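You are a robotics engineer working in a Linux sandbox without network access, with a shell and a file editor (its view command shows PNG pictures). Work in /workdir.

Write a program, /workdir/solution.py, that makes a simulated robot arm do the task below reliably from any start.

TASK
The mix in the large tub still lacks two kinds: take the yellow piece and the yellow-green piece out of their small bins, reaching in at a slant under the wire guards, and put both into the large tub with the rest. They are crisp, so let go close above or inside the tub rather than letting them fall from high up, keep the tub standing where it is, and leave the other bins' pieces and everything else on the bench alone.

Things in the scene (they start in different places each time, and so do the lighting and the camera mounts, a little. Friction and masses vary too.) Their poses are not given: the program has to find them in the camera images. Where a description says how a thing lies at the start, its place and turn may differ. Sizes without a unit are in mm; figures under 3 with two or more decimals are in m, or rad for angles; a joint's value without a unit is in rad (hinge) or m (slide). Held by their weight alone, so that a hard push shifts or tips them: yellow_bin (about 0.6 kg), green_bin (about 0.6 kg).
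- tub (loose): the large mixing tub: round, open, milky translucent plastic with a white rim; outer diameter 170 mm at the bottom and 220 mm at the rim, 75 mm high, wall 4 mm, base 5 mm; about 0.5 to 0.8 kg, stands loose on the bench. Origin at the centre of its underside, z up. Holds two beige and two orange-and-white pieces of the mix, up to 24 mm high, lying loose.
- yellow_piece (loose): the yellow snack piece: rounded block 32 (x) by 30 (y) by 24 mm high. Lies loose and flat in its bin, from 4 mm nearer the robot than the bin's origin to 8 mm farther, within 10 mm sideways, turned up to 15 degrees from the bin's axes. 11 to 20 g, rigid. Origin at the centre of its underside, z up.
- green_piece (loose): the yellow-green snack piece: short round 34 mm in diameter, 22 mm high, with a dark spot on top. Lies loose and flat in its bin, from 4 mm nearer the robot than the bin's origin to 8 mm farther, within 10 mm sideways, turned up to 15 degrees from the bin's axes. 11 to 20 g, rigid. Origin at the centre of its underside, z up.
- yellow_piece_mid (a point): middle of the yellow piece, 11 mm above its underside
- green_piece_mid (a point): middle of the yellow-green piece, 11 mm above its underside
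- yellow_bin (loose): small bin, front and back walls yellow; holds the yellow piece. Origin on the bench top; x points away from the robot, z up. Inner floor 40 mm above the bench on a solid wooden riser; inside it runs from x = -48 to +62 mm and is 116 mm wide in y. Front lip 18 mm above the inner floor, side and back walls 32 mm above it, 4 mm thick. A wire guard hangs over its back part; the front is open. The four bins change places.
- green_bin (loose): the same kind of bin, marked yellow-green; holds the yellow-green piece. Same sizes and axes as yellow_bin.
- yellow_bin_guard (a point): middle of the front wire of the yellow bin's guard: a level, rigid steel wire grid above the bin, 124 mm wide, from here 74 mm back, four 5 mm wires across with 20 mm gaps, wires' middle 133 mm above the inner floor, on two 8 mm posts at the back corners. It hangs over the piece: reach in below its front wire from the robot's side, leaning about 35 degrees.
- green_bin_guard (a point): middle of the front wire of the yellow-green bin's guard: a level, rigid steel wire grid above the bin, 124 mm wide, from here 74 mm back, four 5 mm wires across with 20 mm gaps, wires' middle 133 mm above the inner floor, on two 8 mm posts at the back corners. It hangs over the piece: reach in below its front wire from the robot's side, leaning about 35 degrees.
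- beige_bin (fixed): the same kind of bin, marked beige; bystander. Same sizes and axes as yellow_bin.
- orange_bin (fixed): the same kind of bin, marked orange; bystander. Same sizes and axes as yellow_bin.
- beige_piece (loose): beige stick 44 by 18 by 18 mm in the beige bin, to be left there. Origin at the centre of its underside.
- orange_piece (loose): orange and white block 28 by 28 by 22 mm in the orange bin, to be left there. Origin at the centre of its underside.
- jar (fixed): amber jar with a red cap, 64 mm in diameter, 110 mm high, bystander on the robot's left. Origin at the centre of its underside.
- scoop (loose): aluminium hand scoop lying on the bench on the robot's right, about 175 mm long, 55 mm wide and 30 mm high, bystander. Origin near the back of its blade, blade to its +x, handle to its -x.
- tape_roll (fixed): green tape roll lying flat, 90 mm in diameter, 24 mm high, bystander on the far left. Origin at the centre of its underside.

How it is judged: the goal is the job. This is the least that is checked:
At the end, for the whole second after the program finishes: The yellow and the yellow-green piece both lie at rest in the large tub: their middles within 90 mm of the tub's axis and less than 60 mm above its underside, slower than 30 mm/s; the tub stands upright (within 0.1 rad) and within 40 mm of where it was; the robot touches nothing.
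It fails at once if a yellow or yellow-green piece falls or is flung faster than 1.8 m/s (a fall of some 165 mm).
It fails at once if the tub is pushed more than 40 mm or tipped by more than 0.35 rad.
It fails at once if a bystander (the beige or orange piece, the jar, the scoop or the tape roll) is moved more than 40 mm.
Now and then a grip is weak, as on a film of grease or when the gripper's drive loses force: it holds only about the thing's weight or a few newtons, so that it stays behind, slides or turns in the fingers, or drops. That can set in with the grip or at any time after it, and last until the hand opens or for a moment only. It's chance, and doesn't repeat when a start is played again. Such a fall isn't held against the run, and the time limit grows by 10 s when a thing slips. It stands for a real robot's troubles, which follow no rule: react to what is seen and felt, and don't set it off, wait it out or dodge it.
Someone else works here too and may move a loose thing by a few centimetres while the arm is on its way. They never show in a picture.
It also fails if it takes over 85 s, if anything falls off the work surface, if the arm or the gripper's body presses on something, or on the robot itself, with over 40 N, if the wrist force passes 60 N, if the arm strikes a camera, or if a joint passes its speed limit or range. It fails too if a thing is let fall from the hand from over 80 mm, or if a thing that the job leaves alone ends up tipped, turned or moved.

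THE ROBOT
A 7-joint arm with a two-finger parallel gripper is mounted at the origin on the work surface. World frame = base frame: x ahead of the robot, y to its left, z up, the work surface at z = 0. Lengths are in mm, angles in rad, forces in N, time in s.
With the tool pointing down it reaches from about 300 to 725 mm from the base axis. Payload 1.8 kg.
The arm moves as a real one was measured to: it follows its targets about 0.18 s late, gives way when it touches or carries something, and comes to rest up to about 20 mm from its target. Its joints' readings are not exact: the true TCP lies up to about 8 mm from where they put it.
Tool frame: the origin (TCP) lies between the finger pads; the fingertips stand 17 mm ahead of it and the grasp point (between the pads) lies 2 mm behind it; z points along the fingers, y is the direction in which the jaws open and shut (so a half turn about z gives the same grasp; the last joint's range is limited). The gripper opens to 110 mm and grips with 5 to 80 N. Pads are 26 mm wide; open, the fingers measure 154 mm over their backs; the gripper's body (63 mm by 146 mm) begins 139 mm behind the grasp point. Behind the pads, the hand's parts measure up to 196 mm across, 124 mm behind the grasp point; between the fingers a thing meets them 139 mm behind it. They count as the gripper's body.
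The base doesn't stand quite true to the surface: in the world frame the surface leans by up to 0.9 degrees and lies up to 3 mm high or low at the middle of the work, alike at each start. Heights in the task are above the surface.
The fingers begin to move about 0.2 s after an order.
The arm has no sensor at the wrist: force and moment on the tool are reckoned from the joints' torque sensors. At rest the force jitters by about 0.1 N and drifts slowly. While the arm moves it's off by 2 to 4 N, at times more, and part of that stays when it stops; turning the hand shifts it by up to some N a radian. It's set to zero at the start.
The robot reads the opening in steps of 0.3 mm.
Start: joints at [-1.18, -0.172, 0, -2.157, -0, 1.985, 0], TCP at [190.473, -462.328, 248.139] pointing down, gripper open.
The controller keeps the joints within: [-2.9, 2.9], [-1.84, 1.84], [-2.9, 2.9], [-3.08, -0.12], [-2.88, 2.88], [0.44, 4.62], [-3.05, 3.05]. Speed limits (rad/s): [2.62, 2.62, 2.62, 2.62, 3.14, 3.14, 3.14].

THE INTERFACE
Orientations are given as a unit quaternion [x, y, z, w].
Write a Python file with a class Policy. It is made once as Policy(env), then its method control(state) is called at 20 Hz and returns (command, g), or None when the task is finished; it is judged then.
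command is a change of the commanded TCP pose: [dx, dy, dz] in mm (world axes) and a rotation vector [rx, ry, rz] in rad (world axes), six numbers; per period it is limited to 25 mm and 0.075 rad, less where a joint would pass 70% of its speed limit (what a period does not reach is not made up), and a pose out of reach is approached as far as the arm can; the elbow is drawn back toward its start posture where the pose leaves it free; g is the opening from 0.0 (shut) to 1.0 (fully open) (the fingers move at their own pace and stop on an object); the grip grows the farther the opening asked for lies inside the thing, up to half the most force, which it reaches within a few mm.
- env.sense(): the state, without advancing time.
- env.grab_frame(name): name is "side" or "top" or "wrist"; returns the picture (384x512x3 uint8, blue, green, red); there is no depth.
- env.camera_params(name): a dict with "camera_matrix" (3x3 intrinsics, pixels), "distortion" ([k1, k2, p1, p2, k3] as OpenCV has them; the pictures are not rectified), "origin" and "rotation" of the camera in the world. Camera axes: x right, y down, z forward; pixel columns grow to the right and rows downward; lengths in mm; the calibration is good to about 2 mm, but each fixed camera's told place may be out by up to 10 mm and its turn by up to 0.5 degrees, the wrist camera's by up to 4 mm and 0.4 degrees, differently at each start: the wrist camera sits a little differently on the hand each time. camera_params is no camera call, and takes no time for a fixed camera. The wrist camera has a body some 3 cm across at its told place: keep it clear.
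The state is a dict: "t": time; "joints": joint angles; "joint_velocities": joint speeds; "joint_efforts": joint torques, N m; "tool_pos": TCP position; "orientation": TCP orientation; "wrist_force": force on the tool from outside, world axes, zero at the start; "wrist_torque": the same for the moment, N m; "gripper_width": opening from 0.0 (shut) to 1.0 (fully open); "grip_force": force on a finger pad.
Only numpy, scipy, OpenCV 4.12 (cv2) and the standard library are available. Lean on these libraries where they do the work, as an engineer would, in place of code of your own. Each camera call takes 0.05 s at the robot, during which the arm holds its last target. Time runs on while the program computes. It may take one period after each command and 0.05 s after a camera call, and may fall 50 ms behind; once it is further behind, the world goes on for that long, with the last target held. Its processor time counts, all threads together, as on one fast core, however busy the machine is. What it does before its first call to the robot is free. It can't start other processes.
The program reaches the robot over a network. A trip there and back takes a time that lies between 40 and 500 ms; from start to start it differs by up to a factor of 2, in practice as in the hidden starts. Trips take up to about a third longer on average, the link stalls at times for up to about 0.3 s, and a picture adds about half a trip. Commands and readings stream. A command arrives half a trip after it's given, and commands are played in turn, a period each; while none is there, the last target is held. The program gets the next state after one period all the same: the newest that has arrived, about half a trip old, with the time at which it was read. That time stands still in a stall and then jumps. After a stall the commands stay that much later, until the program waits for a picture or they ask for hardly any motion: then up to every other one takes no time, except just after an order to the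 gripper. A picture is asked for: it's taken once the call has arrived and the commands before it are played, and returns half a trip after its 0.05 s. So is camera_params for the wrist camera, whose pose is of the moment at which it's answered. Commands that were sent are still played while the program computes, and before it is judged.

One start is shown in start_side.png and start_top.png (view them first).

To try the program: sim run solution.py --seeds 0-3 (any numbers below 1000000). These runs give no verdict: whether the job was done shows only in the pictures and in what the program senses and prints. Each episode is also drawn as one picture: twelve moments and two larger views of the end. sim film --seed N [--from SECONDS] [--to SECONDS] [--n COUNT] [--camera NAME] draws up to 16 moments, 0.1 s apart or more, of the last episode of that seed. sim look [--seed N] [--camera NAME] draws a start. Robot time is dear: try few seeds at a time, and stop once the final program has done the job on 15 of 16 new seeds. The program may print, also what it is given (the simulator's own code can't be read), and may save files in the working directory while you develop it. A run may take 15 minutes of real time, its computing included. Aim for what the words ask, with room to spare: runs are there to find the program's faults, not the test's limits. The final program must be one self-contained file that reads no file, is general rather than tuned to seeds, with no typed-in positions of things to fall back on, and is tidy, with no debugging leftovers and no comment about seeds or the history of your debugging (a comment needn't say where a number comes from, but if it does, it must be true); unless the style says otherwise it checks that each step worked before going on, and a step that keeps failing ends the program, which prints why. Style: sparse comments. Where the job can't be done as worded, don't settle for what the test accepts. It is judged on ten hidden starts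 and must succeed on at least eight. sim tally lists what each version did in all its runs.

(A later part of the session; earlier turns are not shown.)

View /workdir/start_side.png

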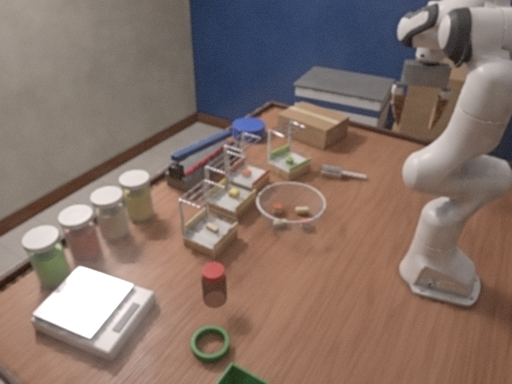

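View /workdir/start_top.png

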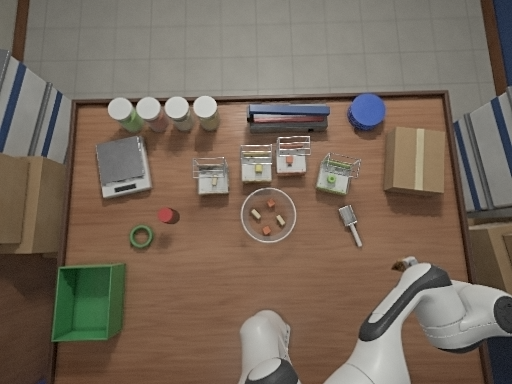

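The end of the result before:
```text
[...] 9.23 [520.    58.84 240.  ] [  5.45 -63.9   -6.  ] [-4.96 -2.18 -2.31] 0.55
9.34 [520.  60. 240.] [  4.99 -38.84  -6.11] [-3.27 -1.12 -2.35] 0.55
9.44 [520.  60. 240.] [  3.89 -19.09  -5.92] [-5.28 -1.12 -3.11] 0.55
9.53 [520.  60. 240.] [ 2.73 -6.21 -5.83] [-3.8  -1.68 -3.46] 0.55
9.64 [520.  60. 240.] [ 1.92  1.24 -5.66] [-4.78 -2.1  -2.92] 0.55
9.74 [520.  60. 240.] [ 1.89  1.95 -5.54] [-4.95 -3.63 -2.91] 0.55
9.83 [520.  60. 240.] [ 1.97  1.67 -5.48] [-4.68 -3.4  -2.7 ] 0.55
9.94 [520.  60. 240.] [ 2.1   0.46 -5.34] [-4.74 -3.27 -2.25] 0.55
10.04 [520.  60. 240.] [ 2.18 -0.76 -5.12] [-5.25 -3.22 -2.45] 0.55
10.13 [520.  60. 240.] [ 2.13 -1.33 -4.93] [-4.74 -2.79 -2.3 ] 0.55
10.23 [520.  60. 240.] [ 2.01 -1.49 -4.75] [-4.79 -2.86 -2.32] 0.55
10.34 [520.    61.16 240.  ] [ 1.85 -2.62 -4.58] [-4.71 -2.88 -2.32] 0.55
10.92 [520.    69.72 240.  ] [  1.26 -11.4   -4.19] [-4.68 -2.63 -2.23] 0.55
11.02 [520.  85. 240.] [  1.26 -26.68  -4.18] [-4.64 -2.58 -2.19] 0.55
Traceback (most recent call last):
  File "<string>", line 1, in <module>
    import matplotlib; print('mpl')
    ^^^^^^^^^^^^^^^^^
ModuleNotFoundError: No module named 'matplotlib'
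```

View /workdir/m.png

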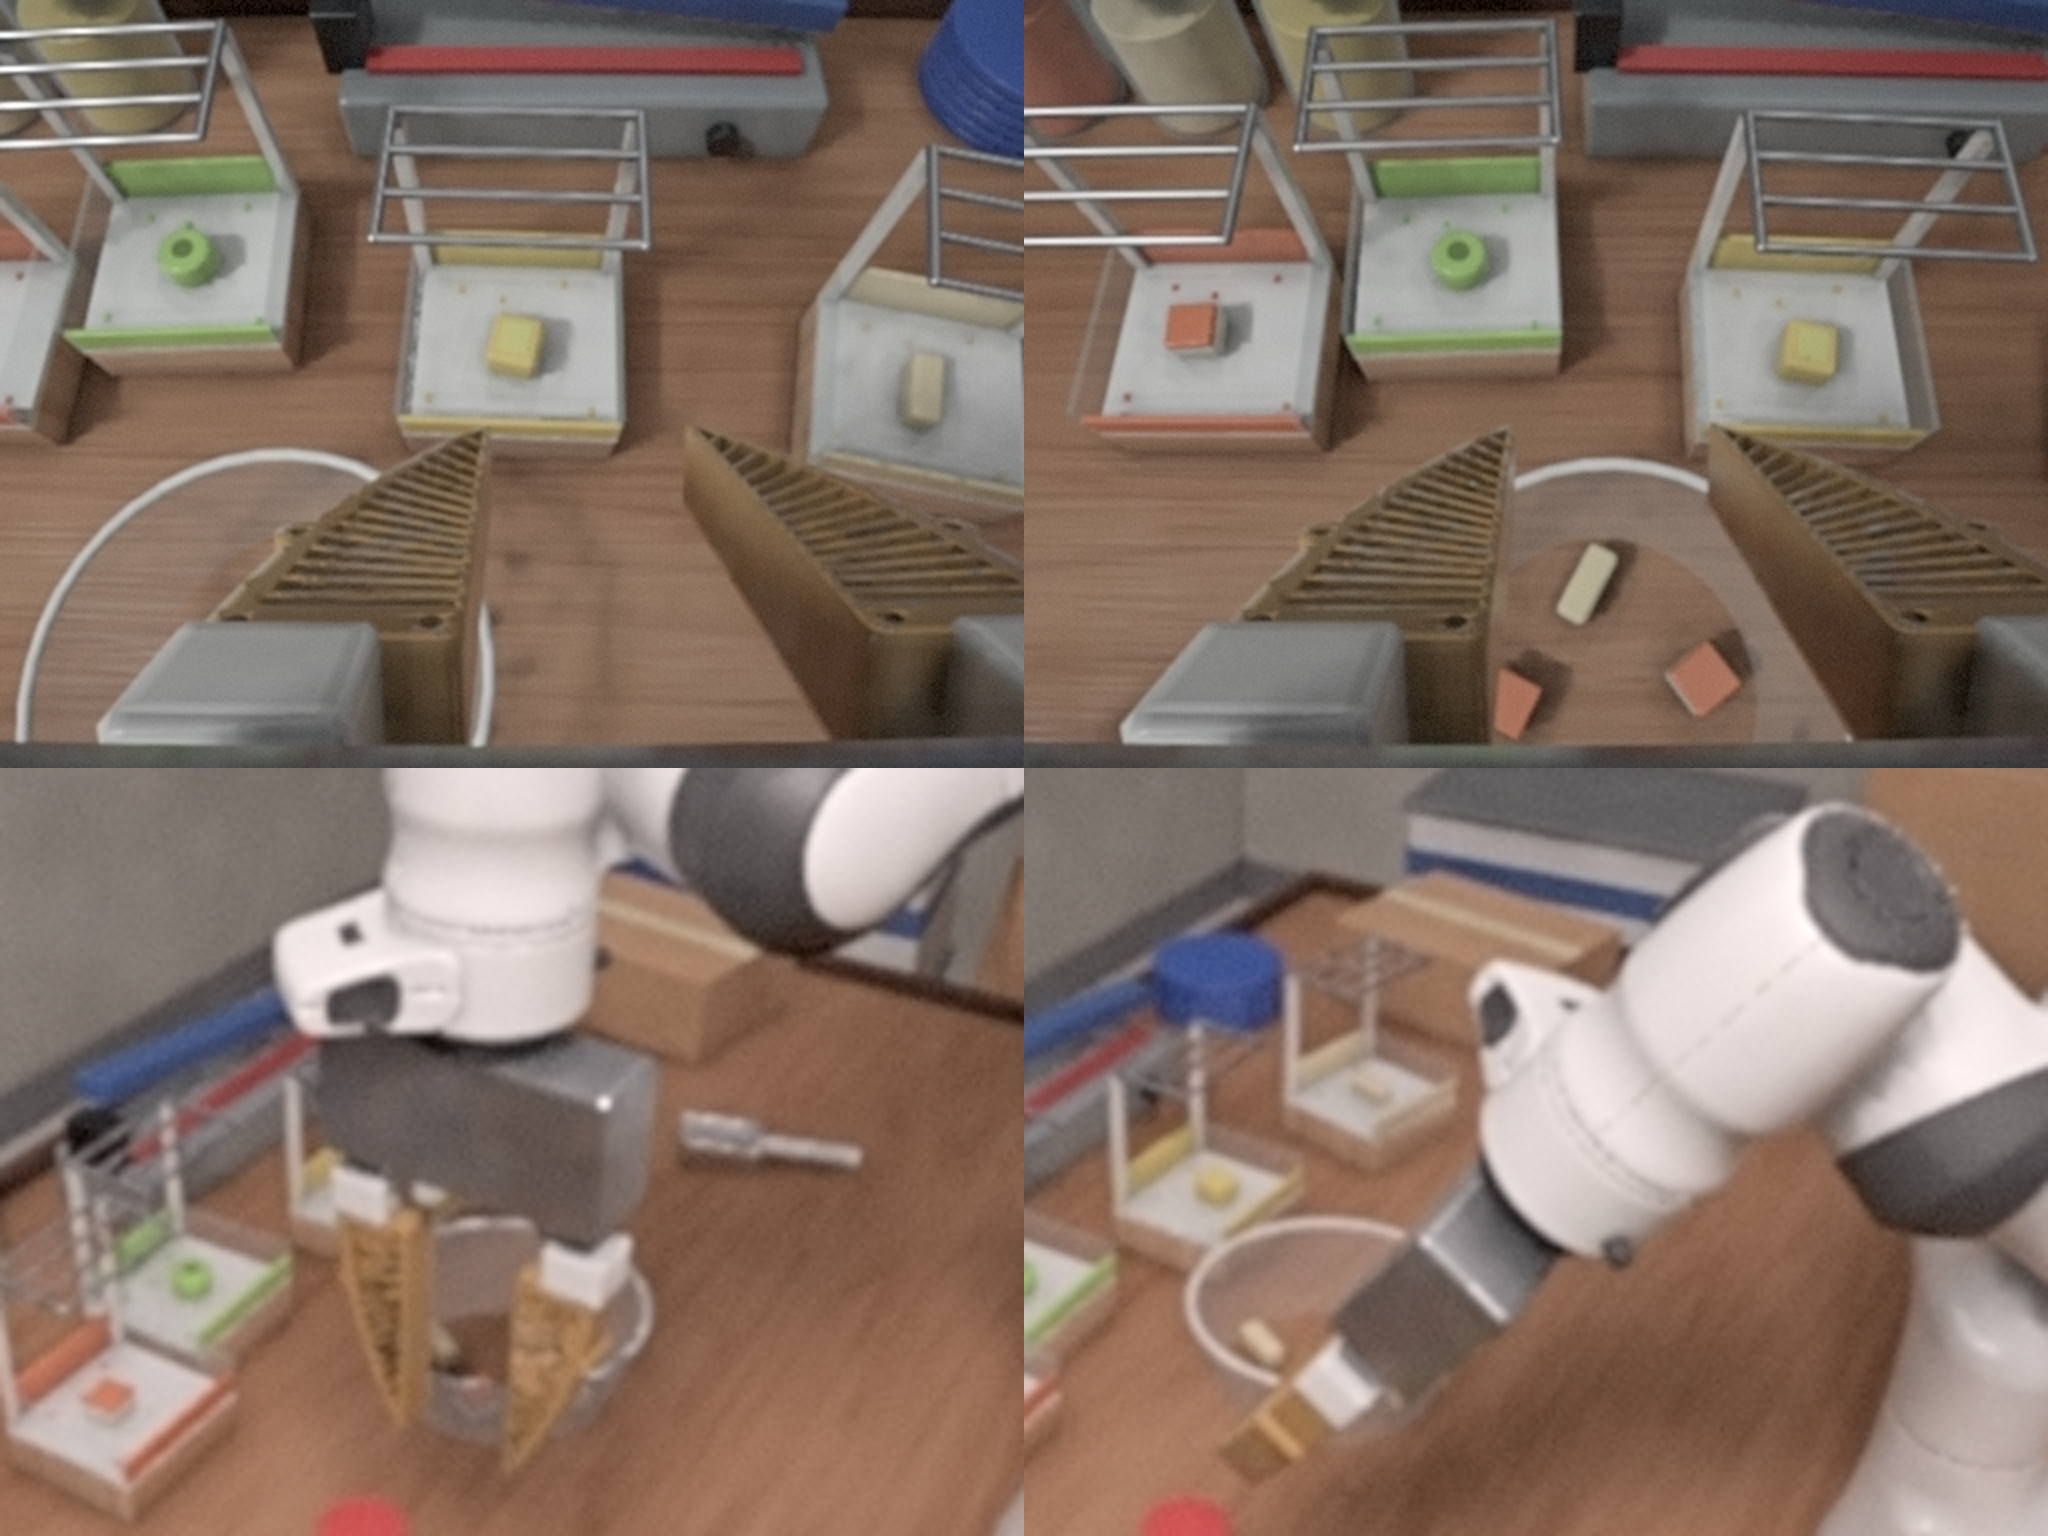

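```bash
cd /workdir; cat > an2.py <<'E'
import pickle,cv2,numpy as np
from scipy.spatial.transform import Rotation as R
np.set_printoptions(precision=1,suppress=True,linewidth=150)
log,pics=pickle.load(open('d/e1.pkl','rb'))
W=[p for p in pics if p[0]=='wrist']
def ray(p,uv):
    x=cv2.undistortPoints(np.array([[uv]],float),p['camera_matrix'],p['distortion'])[0,0]; d=R.from_quat(p['rotation']).apply([*x,1]); return d/np.linalg.norm(d)
def tri(a,b):
    A=0;B=0
    for p,uv in((W[2][2],(a[0]/2-.25,a[1]/2-.25)),(W[3][2],((b[0]-1024)/2-.25,b[1]/2-.25))):
        d=ray(p,uv);M=np.eye(3)-np.outer(d,d);A=A+M;B=B+M@p['origin']
    return np.linalg.solve(A,B)
for n,a,b in [('wire fl',(374,237),(1762,247)),('wire fr',(647,245),(2030,255)),('wire bl',(398,111),(1749,116)),('wire br',(642,114),(1998,119)),('piece',(517,335),(1812,340)),('lip l',(398,417),(1712,427)),('lip r',(620,423),(1936,429)),('back l',(428,264),(1714,268)),('back r',(602,268),(1882,272)),('spot',(183,247),(1459,250))]: print(n,tri(a,b))
def wh(im):
    f=cv2.GaussianBlur(im.astype(np.float32),(0,0),.6)+8
    return np.log(f[...,0]/np.maximum(f[...,1],f[...,2]))
ims=[W[2][1],W[3][1]]+[cv2.resize(cv2.imread(f'looks/top_{s}.png')[80:272,130:386],None,fx=2,fy=2) for s in (14,25,35,7)]
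c=[np.clip(255+wh(i)*300,0,255).astype('uint8') for i in ims]
cv2.imwrite('m.png',np.vstack([np.hstack(c[:3]),np.hstack(c[3:])]))
h=cv2.cvtColor(W[2][1],cv2.COLOR_BGR2HSV)
for n,(u,v) in dict(ytop=(258,167),yside=(256,184),g=(95,135),glip=(90,168),ylip=(280,213),finger=(380,280),finger2=(220,330),floor=(280,190),wood=(300,280),beige=(462,190)).items(): print(n,W[2][1][v-1:v+2,u-1:u+2].mean((0,1)),h[v-1:v+2,u-1:u+2].mean((0,1)))
E
python3 an2.py
```

View /workdir/m.png

```text
wire fl [641.3 -15.5 170.2]
wire fr [ 640.  -135.5  168.5]
wire bl [719.2 -19.2 164.4]
wire br [ 714.2 -137.4  170.3]
piece [652.6 -78.   55. ]
lip l [596.6 -13.3  62.6]
lip r [ 593.7 -134.4   67.4]
back l [698.7 -23.3  58.2]
back r [ 702.5 -130.2   49.7]
spot [712.  131.5  54.9]
ytop [129.1 185.7 186.7] [ 29.   78.7 186.7]
yside [103.8 148.9 162. ] [ 23.   91.4 162. ]
g [ 96.8 152.  126.7] [ 44.  93. 152.]
glip [ 92.4 148.8 130.1] [ 40.   96.7 148.8]
ylip [108.6 155.1 171.1] [ 22.6  93.9 171.1]
finger [ 55.   77.6 103.4] [ 14.1 119.6 103.4]
finger2 [51.3 73.2 91.2] [ 16.9 111.8  91.2]
floor [179.7 181.6 180.6] [ 46.7   2.8 181.6]
wood [ 81.9  99.9 127.7] [ 12.   91.8 127.7]
beige [135.2 158.  166.6] [ 21.8  48.  166.6]
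```

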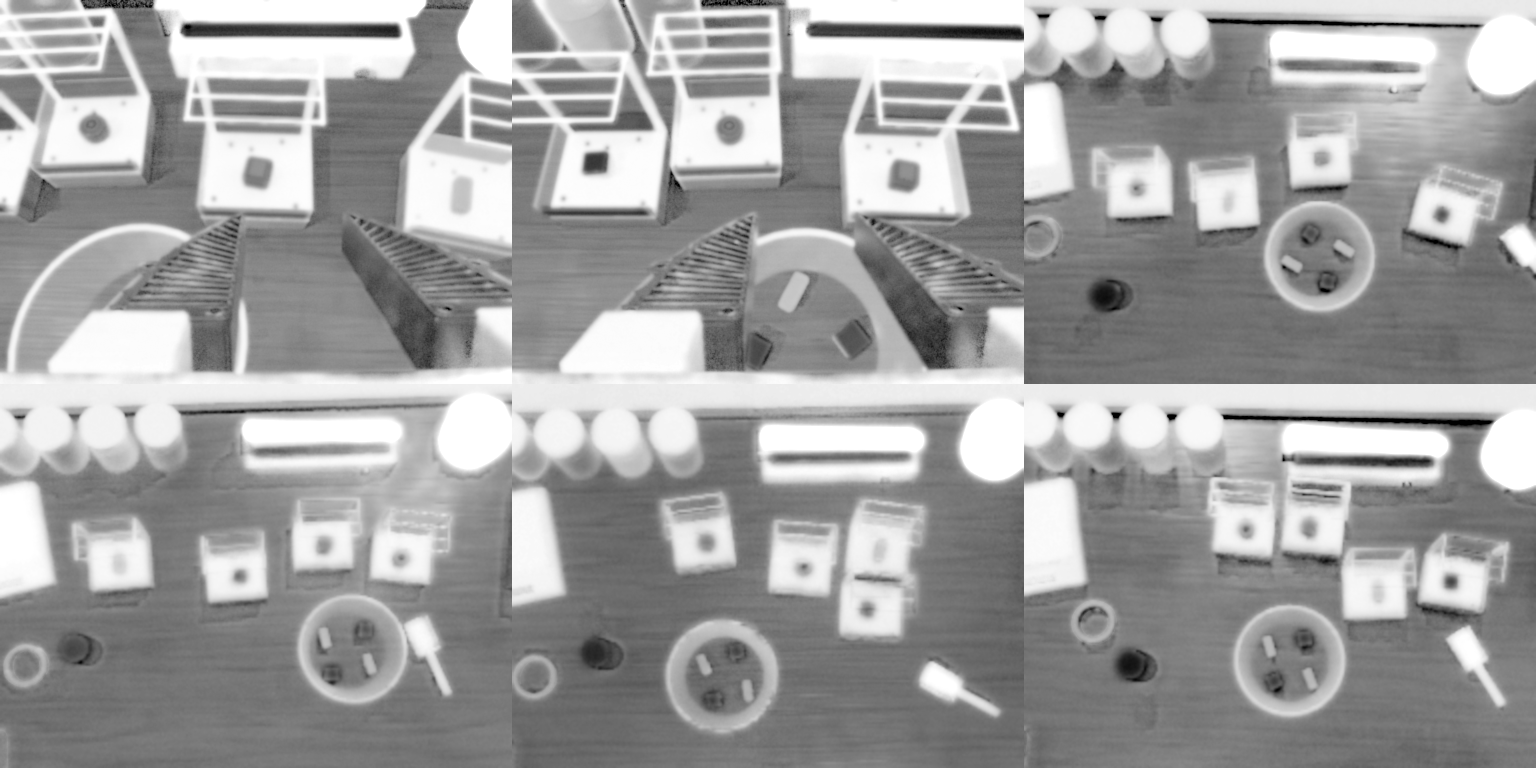

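```bash
cd /workdir; cat > a_vision.py <<'E'
"""Take the yellow and the yellow-green piece from their guarded bins and lay them in the tub.

The top camera gives the layout, the wrist camera refines it, and each hand pose is chosen
for its clearance from what was seen. Lengths in mm, angles in rad.
"""
import itertools

import cv2
import numpy as np
from scipy import ndimage
from scipy.spatial import cKDTree
from scipy.spatial.transform import Rotation, Slerp

FLOOR_Z, LIP_Z, WALL_Z, GUARD_Z = 40.0, 58.0, 72.0, 173.0
WIRES_X = np.linspace(-9.0, 65.0, 4)
TUB_FLOOR_Z, RIM_Z, RIM_RADIUS = 5.0, 75.0, 108.0
FULL_OPENING, TIP_Z = 110.0, 17.0
PIECE_HEIGHT = {"yellow": 24.0, "green": 22.0}
PIECE_HUE = {"yellow": (42.0, 68.0), "green": (72.0, 104.0)}


def line(a, b, step=6.0):
    return np.linspace(a, b, int(np.linalg.norm(np.subtract(b, a)) / step) + 2)


def ring(radius, z, count):
    a = np.linspace(0, 2 * np.pi, count, endpoint=False)
    return np.c_[radius * np.cos(a), radius * np.sin(a), np.full(count, z)]


def grid(*axes):
    return np.stack(np.meshgrid(*axes, indexing="ij"), -1).reshape(-1, len(axes)).astype(float)


def placed(points, pose):
    """World points of a model at one pose (x, y, z, yaw) or at an array of poses."""
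    pose = np.asarray(pose, float)
    turn = Rotation.from_rotvec(pose[..., 3:] * [0, 0, 1]).as_matrix()
    return points @ np.swapaxes(turn, -1, -2) + pose[..., None, :3]


def local(point, pose):
    return Rotation.from_euler("z", -pose[3]).apply(point[:3] - pose[:3])


class Outline:
    """Points on a thing's white parts, each with a way out of the white."""

    def __init__(self, parts):
        self.points = np.vstack([p for p, _, _ in parts])
        self.out = np.vstack([np.broadcast_to(o, p.shape) for p, o, _ in parts])
        self.thin = np.concatenate([np.full(len(p), thin) for p, _, thin in parts])[:, None]

    def pairs(self, reach):
        inner = self.points - np.where(self.thin, 0, reach) * self.out
        outer = self.points + np.where(self.thin, reach + 2.5, reach) * self.out
        return np.vstack([inner, outer])


def bin_outline():
    x, y = np.eye(3)[:2]
    parts = [(line([-48, -50, LIP_Z], [-48, 50, LIP_Z], 7), -x, False),
             (line([62, -45, FLOOR_Z], [62, 45, FLOOR_Z], 10), x, False)]
    for s in (-1, 1):
        parts.append((line([-35, 61 * s, FLOOR_Z], [50, 61 * s, FLOOR_Z], 7), s * y, False))
        parts += [(line([w, -45, GUARD_Z], [w, 45, GUARD_Z], 25), s * x, True) for w in WIRES_X]
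        parts += [(line([3, w, GUARD_Z], [53, w, GUARD_Z], 20), s * y, True) for w in (-59.5, 59.5)]
    return Outline(parts)


BIN_OUTLINE = bin_outline()
TUB_OUTLINE = Outline([(ring(RIM_RADIUS, RIM_Z, 72), s * ring(1, 0, 72), True) for s in (-1, 1)])


def piece_model(kind):
    """Corners of the piece's convex hull about the centre of its underside."""
    if kind == "green":
        return np.vstack([ring(r, z, 20) for r, z in ((14.5, 0), (17, 3), (17, 19), (14.5, 22))])
    corners = grid([-1, 1], [-1, 1], [-1, 1])
    return np.vstack([corners * half + [0, 0, 12] for half in np.array([13, 12, 9]) + 3 * np.eye(3)])


class View:
    """A rectified picture with its camera pose."""

    def __init__(self, image, params, origin, rotation):
        self.K, self.origin, self.R = params["camera_matrix"], np.asarray(origin), rotation.as_matrix()
        self.P = self.K @ np.c_[self.R.T, -self.R.T @ self.origin]
        self.size = image.shape[1::-1]
        maps = cv2.initUndistortRectifyMap(self.K, params["distortion"], None, self.K, self.size, cv2.CV_32FC1)
        image = cv2.remap(image, *maps, cv2.INTER_LINEAR, borderMode=cv2.BORDER_REPLICATE)
        self.bgr = cv2.GaussianBlur(image.astype(np.float32), (0, 0), 0.6)
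        b, g, r = cv2.split(self.bgr + 8)
        # Near 0 on white and steel, about -0.45 on wood, whatever the shade.
        self.white = np.clip(np.log(b / np.maximum(g, r)), -0.5, 0.0)
        self.hidden = np.zeros(image.shape[:2], np.uint8)

    def project(self, points):
        flat = np.ascontiguousarray(points, np.float32).reshape(-1, 1, 3)
        return cv2.perspectiveTransform(flat, self.P).reshape(points.shape[:-1] + (2,))

    def on_plane(self, pixel, z):
        ray = self.R @ np.linalg.solve(self.K, [pixel[0], pixel[1], 1.0])
        return self.origin + ray * (z - self.origin[2]) / ray[2]

    def scale(self, point):
        """Pixels per mm at a point."""
        return self.K[0, 0] / ((point[:3] - self.origin) @ self.R[:, 2])

    def sample(self, picture, points):
        return cv2.remap(picture, self.project(points), None, cv2.INTER_LINEAR, borderValue=(np.nan,) * 3)

    def silhouette(self, points):
        mask = np.zeros_like(self.hidden)
        hull = cv2.convexHull(np.round(self.project(points) * 8).astype(np.int32))
        return cv2.fillConvexPoly(mask, hull, 1, shift=3)

    def score(self, outline, poses, reach):
        """Mean contrast along the outline at each pose, and the share of it in sight."""
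        white = cv2.GaussianBlur(self.white, (0, 0), max(0.3, 0.35 * reach * self.scale(poses.mean(0))))
        white[self.hidden > 0] = np.nan
        inner, outer = np.hsplit(self.sample(white, placed(outline.pairs(reach), poses)), 2)
        seen = np.isfinite(inner - outer).mean(1)
        return np.nanmean(np.nan_to_num(inner - outer), 1) / np.maximum(seen, 0.3), seen

    def fit(self, outline, pose, span, turn, rise):
        """Best pose of an outline within `span` of a guess, coarse to fine; `rise` frees its height."""
        steps = np.arange(-span, span + 1, 6.0)
        poses = pose + grid(steps, steps, [0], np.arange(-turn, turn + 0.01, 0.08))
        pose = poses[self.score(outline, poses, 7.0)[0].argmax()]
        sight = (self.origin - pose[:3] - [0, 0, RIM_Z]) / (self.origin[2] - RIM_Z)
        moves = np.array([[1, 0, 0, 0], [0, 1, 0, 0], [*(2 * sight), 0], [0, 0, 0, 0.015]])
        three = [-1, 0, 1]
        moves = grid(three, three, three if rise else [0], three if turn else [0]) @ moves
        for step in (3.0, 1.5, 0.75, 0.35):
            for _ in range(4):
                poses = pose + step * moves
                scores, seen = self.score(outline, poses, max(2.0 + step, 1.2 / self.scale(pose)))
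                best = scores.argmax()
                if np.allclose(poses[best], pose):
                    break
                pose = poses[best]
        return pose, scores[best], seen[best]

    def colour_mask(self, kind, balance):
        hue, saturation, value = cv2.split(cv2.cvtColor(self.bgr * balance, cv2.COLOR_BGR2HSV))
        low, high = PIECE_HUE[kind]
        return ((hue > low) & (hue < high) & (saturation > 0.25) & (value > 45) & (self.hidden == 0)).astype(np.uint8)

    def balance(self, bins):
        """Channel gains that turn the bins' floors grey."""
        floor = grid([-30, -20, 25, 35], [-42, -32, 32, 42], [FLOOR_Z])
        colours = self.sample(self.bgr, placed(floor, bins)).reshape(-1, 3)
        colour = np.nanmedian(colours / colours.mean(1, keepdims=True), 0)
        return (1 / colour).astype(np.float32)


def plan_view(view, picture, z, step=5.0):
    """The work area as seen from straight above at height z, with each cell's place."""
    xs, ys = np.arange(150, 850, step), np.arange(-550, 550, step)
    cells = grid(xs, ys, [z]).reshape(len(xs), len(ys), 3)
    return np.nan_to_num(view.sample(picture, cells), nan=-0.5), cells


def peaks(response, size, count):
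    rows, cols = np.nonzero(response == ndimage.maximum_filter(response, size))
    order = np.argsort(-response[rows, cols])[:count]
    return rows[order], cols[order]


def find_bins(view):
    white, cells = plan_view(view, view.white, FLOOR_Z)
    response = 1.6 * cv2.blur(white, (21, 19)) - cv2.blur(white, (33, 33))
    found = []
    for x, y, _ in cells[peaks(response, 13, 16)]:
        pose, score, _ = view.fit(BIN_OUTLINE, np.array([x, y, 0, 0.5 * np.arctan2(y, x)]), 30, 0.32, False)
        floor = view.sample(view.white, placed(grid([-35, -25, 30], [-45, -33, 33, 45], [FLOOR_Z]), [pose]))
        middle = view.sample(view.white, placed(grid([-4, 2, 8], [-10, 0, 10], [60]), [pose]))
        found.append((score + 0.5 * np.percentile(floor, 20), pose, score, np.percentile(floor, 20), middle.min()))
    bins = []
    for f in sorted(found, key=lambda f: -f[0]):
        if all(np.linalg.norm(f[1][:2] - b[1][:2]) > 100 for b in bins):
            bins.append(f)
    return bins


def find_tub(view):
    white, cells = plan_view(view, view.white, RIM_Z)
    radius = np.hypot(*np.mgrid[-25:26, -25:26]) * 5.0 - RIM_RADIUS
    kernel = (1 - (radius / 6) ** 2) * np.exp(-0.5 * (radius / 6) ** 2)
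    x, y, _ = cells[peaks(cv2.filter2D(white, -1, kernel - kernel.mean()), 9, 1)][0]
    return view.fit(TUB_OUTLINE, np.array([x, y, 0, 0.0]), 6, 0, False)
E
cat > t1.py <<'E'
from a_vision import *
import pickle,glob,time
np.set_printoptions(precision=2,suppress=True,linewidth=170)
log,pics=pickle.load(open('d/e1.pkl','rb'))
def V(im,p): return View(im,p,p['origin'],Rotation.from_quat(p['rotation']))
def draw(v,items,k=3):
    im=cv2.resize(v.bgr.astype('uint8'),None,fx=k,fy=k,interpolation=cv2.INTER_CUBIC)
    for o,pose in items:
        for u in v.project(placed(o.points,pose)): cv2.circle(im,tuple(int(a) for a in (u+.5)*k-.5),1,(0,0,255),-1)
    return im
if __name__=='__main__':
  p=pics[0][2]; out=[]
  for s in range(4,44):
    v=V(cv2.imread(f'looks/top_{s}.png'),p); t=time.process_time()
    b=find_bins(v); tub=find_tub(v)
    print(s,np.array([x[0] for x in b[:6]]),np.array([x[2] for x in b[:6]]),np.array([np.hypot(*x[1][:2]) for x in b[:4]]).round(),np.array([x[1][3] for x in b[:4]]),tub[0][:2],round(tub[1],2),round(time.process_time()-t,2))
    out.append(draw(v,[(BIN_OUTLINE,x[1]) for x in b[:4]]+[(TUB_OUTLINE,tub[0])],2)[230:520,300:780])
  cv2.imwrite('m0.png',np.vstack([np.hstack(out[j*4:j*4+4]) for j in range(5)]))
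  v=V(pics[0][1],p); b=[x[1] for x in find_bins(v)[:4]]; tub=find_tub(v)[0]; print(np.array(b),tub); out=[]
  for n,im,p,st in [q for q in pics if q[0]=='wrist'][1:5]:
    v=V(im,p); it=[]
    for o,pose,turn in [(BIN_OUTLINE,x,.16) for x in b]+[(TUB_OUTLINE,tub,0)]:
        t=time.process_time(); f=v.fit(o,pose,48,turn,True); print(f[0],round(f[1],2),round(f[2],2),round(time.process_time()-t,3)); it.append((o,f[0]))
    print(); out.append(draw(v,it,2))
  cv2.imwrite('m.png',np.vstack([np.hstack(out[:2]),np.hstack(out[2:])]))
E
OMP_NUM_THREADS=1 python3 t1.py
```

View /workdir/m.png

View /workdir/m0.png

```text
4 [0.08 0.06 0.04 0.03 0.02 0.02] [0.13 0.12 0.1  0.06 0.07 0.07] [704. 693. 667. 914.] [-0.08 -0.03 -0.09  0.16] [409.25 135.  ] 0.08 0.78
5 [0.06 0.06 0.05 0.05 0.04 0.04] [0.11 0.11 0.1  0.12 0.07 0.06] [682. 627. 649. 673.] [ 0.04  0.01 -0.15  0.16] [435.4  -41.85] 0.1 0.81
6 [0.05 0.04 0.03 0.03 0.01 0.01] [0.11 0.12 0.09 0.11 0.06 0.07] [598. 675. 701. 589.] [-0.22 -0.02  0.06  0.26] [419.6  -19.65] 0.1 0.66
7 [0.07 0.07 0.07 0.06 0.03 0.03] [0.12 0.12 0.11 0.1  0.05 0.07] [708. 712. 676. 589.] [-0.1  -0.09 -0.2   0.01] [429.65   8.5 ] 0.1 0.76
8 [0.07 0.05 0.05 0.04 0.01 0.  ] [0.12 0.11 0.11 0.11 0.07 0.07] [610. 654. 642. 676.] [-0.17  0.07 -0.23  0.08] [412.6 -88.1] 0.08 0.64
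9 [0.07 0.07 0.06 0.04 0.03 0.02] [0.13 0.13 0.12 0.11 0.07 0.07] [587. 597. 639. 699.] [0.04 0.16 0.13 0.19] [460.75 -88.5 ] 0.1 0.68
10 [ 0.05  0.05  0.02 -0.   -0.   -0.01] [0.11 0.11 0.07 0.03 0.1  0.06] [603. 639. 842. 606.] [ 0.03  0.28  0.15 -0.44] [ 417.25 -168.5 ] 0.09 0.77
11 [0.08 0.07 0.07 0.06 0.04 0.04] [0.15 0.14 0.13 0.12 0.07 0.08] [652. 625. 620. 671.] [ 0.34  0.   -0.09 -0.01] [ 409.25 -172.6 ] 0.09 0.71
12 [0.09 0.09 0.08 0.07 0.03 0.03] [0.15 0.13 0.13 0.13 0.08 0.06] [698. 697. 602. 707.] [-0.04 -0.32 -0.33 -0.09] [430.   137.75] 0.12 0.69
13 [0.08 0.06 0.06 0.04 0.01 0.01] [0.11 0.11 0.13 0.11 0.04 0.04] [552. 676. 715. 675.] [ 0.14 -0.02  0.09  0.03] [ 441.85 -200.75] 0.1 0.7
14 [0.08 0.08 0.06 0.05 0.04 0.03] [0.12 0.13 0.12 0.1  0.06 0.07] [596. 637. 672. 686.] [ 0.07 -0.31  0.05  0.04] [470.35 -53.5 ] 0.1 0.65
15 [0.08 0.07 0.05 0.05 0.02 0.02] [0.14 0.12 0.12 0.1  0.07 0.05] [708. 636. 634. 645.] [ 0.04 -0.04 -0.29 -0.23] [446.85 -69.25] 0.09 0.74
16 [0.1  0.07 0.07 0.07 0.04 0.04] [0.14 0.13 0.12 0.14 0.06 0.08] [634. 671. 692. 672.] [-0.12 -0.26 -0.01  0.04] [432.75 114.25] 0.11 0.65
17 [0.05 0.03 0.03 0.02 0.02 0.02] [0.1  0.08 0.09 0.08 0.05 0.05] [604. 634. 678. 650.] [-0.01 -0.16 -0.07 -0.25] [454.6  -21.15] 0.09 0.65
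18 [0.05 0.05 0.04 0.03 0.03 0.02] [0.13 0.06 0.12 0.12 0.07 0.12] [717. 948. 704. 729.] [ 0.    0.19  0.04 -0.07] [ 463.1  -103.85] 0.09 0.68
19 [0.07 0.07 0.06 0.05 0.02 0.02] [0.13 0.12 0.11 0.11 0.07 0.05] [635. 588. 660. 659.] [-0.06 -0.36 -0.01  0.24] [426.15 123.9 ] 0.09 0.65
20 [ 0.09  0.07  0.04  0.04  0.03 -0.01] [0.13 0.11 0.11 0.12 0.07 0.02] [615. 654. 682. 703.] [0.14 0.09 0.04 0.03] [417.65 162.4 ] 0.09 0.74
21 [ 0.07  0.06  0.05  0.03  0.01 -0.05] [0.13 0.12 0.1  0.07 0.06 0.07] [708. 662. 592. 676.] [ 0.01 -0.19 -0.09 -0.15] [492.75 -47.25] 0.1 0.78
22 [0.1  0.07 0.06 0.05 0.04 0.03] [0.15 0.12 0.11 0.1  0.04 0.07] [697. 665. 548. 677.] [ 0.04  0.22  0.05 -0.03] [438.5  135.35] 0.11 0.72
23 [0.07 0.07 0.07 0.06 0.04 0.03] [0.12 0.11 0.13 0.13 0.06 0.07] [696. 658. 710. 726.] [-0.03  0.02 -0.25 -0.07] [ 493.5 -160.4] 0.08 0.62
24 [0.08 0.08 0.08 0.07 0.03 0.02] [0.15 0.13 0.13 0.12 0.07 0.05] [699. 557. 632. 651.] [-0.08 -0.04  0.13 -0.16] [ 427.25 -149.25] 0.12 0.72
25 [0.07 0.06 0.06 0.05 0.04 0.03] [0.11 0.11 0.11 0.11 0.05 0.06] [699. 702. 606. 677.] [-0.11  0.07  0.07  0.02] [ 450.8 -168.1] 0.08 0.73
26 [0.06 0.03 0.02 0.02 0.01 0.01] [0.12 0.06 0.11 0.07 0.06 0.11] [638. 946. 710. 817.] [-0.09  0.18  0.01  0.18] [483.5 -41.9] 0.08 0.6
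27 [0.08 0.08 0.08 0.07 0.05 0.03] [0.15 0.13 0.13 0.11 0.06 0.08] [710. 591. 647. 706.] [-0.    0.05 -0.02 -0.37] [ 430.   -139.65] 0.09 0.52
28 [0.1  0.09 0.09 0.08 0.05 0.04] [0.14 0.15 0.14 0.13 0.09 0.06] [647. 693. 635. 535.] [-0.03 -0.14 -0.14 -0.05] [438.1 -70.4] 0.11 0.59
29 [0.07 0.07 0.07 0.06 0.04 0.03] [0.12 0.13 0.11 0.11 0.05 0.08] [654. 665. 548. 713.] [-0.02 -0.15  0.08 -0.07] [375.35 171.15] 0.12 0.63
30 [0.09 0.08 0.06 0.05 0.01 0.01] [0.14 0.14 0.12 0.12 0.07 0.05] [674. 603. 681. 672.] [-0.13 -0.11  0.13  0.26] [413.5   49.65] 0.12 0.65
31 [0.07 0.06 0.06 0.05 0.03 0.03] [0.12 0.13 0.12 0.11 0.06 0.07] [670. 691. 598. 690.] [ 0.13 -0.05  0.02  0.13] [493.5 -61.9] 0.07 0.85
32 [0.08 0.06 0.06 0.05 0.03 0.  ] [0.13 0.12 0.1  0.11 0.07 0.04] [669. 608. 650. 655.] [ 0.24 -0.07 -0.01 -0.12] [ 444.25 -113.85] 0.11 0.81
33 [0.07 0.06 0.05 0.04 0.03 0.03] [0.13 0.12 0.1  0.07 0.08 0.1 ] [673. 691. 618. 960.] [-0.08 -0.18 -0.13  0.19] [445.75 133.9 ] 0.11 0.77
34 [0.07 0.06 0.06 0.05 0.02 0.02] [0.13 0.12 0.11 0.12 0.07 0.05] [589. 704. 685. 709.] [-0.25 -0.17  0.09  0.06] [524.65  25.  ] 0.09 0.76
35 [0.06 0.06 0.04 0.04 0.02 0.02] [0.09 0.09 0.1  0.11 0.05 0.05] [688. 560. 619. 694.] [-0.15 -0.03 -0.1   0.12] [399.65 121.9 ] 0.07 0.79
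36 [0.09 0.08 0.07 0.06 0.03 0.01] [0.14 0.12 0.12 0.1  0.07 0.04] [715. 710. 658. 644.] [ 0.05  0.03 -0.07 -0.01] [525.75  39.6 ] 0.12 0.57
37 [0.08 0.06 0.04 0.04 0.04 0.03] [0.12 0.09 0.11 0.12 0.08 0.06] [594. 648. 655. 664.] [ 0.2  -0.12  0.06 -0.01] [410.35  55.75] 0.12 0.74
38 [0.09 0.07 0.06 0.06 0.04 0.04] [0.14 0.13 0.11 0.12 0.06 0.08] [590. 729. 659. 648.] [-0.35 -0.21  0.03 -0.08] [450.75 -83.5 ] 0.11 0.68
39 [0.08 0.08 0.08 0.06 0.03 0.03] [0.14 0.13 0.14 0.14 0.06 0.08] [664. 565. 692. 645.] [-0.13  0.05  0.02  0.02] [439.6 -98.1] 0.09 0.72
40 [0.06 0.05 0.05 0.03 0.02 0.01] [0.12 0.11 0.11 0.11 0.06 0.05] [627. 623. 625. 717.] [ 0.28 -0.01  0.24 -0.2 ] [419.6  -32.25] 0.1 0.77
41 [0.07 0.06 0.06 0.04 0.03 0.03] [0.13 0.11 0.12 0.11 0.08 0.06] [733. 603. 711. 658.] [-0.11  0.04  0.18 -0.06] [456.1  21.9] 0.11 0.69
42 [0.07 0.06 0.06 0.05 0.01 0.  ] [0.11 0.11 0.13 0.09 0.07 0.03] [602. 619. 744. 669.] [-0.01 -0.06  0.16 -0.01] [ 407.75 -159.25] 0.11 0.69
43 [0.06 0.06 0.04 0.04 0.03 0.03] [0.12 0.12 0.1  0.07 0.09 0.07] [659. 717. 717. 952.] [ 0.14 -0.    0.18  0.16] [490.75 -53.5 ] 0.1 0.71
[[ 657.85  274.35    0.     -0.01]
 [ 707.85  132.15    0.     -0.01]
 [ 648.75  -71.1     0.      0.01]
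 [ 617.5  -309.35    0.     -0.21]] [467.6  48.1   0.    0. ]
[703.01 210.44  10.6   -0.38] 0.05 0.19 0.065
[689.75 118.81   6.7    0.04] 0.16 0.59 0.052
[636.91 -81.91   5.9   -0.03] 0.16 1.0 0.055
[ 610.63 -316.11    2.3    -0.2 ] 0.16 1.0 0.051
[454.73  34.     8.8    0.  ] 0.09 0.54 0.033

[637.37 254.81  17.8   -0.01] 0.11 0.16 0.06
[695.36 126.89   5.2    0.05] 0.17 0.86 0.053
[645.75 -74.85   0.    -0.03] 0.14 1.0 0.052
[ 611.19 -311.32    7.5    -0.21] 0.17 0.5 0.052
[461.53  40.87   3.7    0.  ] 0.15 0.58 0.023

[649.22 275.78   2.2    0.01] 0.24 0.86 0.052
[700.49 130.85   3.8    0.05] 0.17 1.0 0.049
[645.79 -71.84   3.7   -0.03] 0.17 0.99 0.058
[ 675.28 -267.01   21.     -0.22] 0.03 0.13 0.072
[463.13  45.35   6.     0.  ] 0.06 0.59 0.033

[650.24 275.53   3.     0.02] 0.2 1.0 0.053
[699.96 140.09   6.     0.03] 0.14 1.0 0.055
[643.15 -59.4   12.    -0.03] 0.17 0.23 0.058
[ 561.16 -451.9   -44.8    -0.71] 0.0 0.0 0.071
[462.17  49.73  14.3    0.  ] 0.13 0.38 0.029
```

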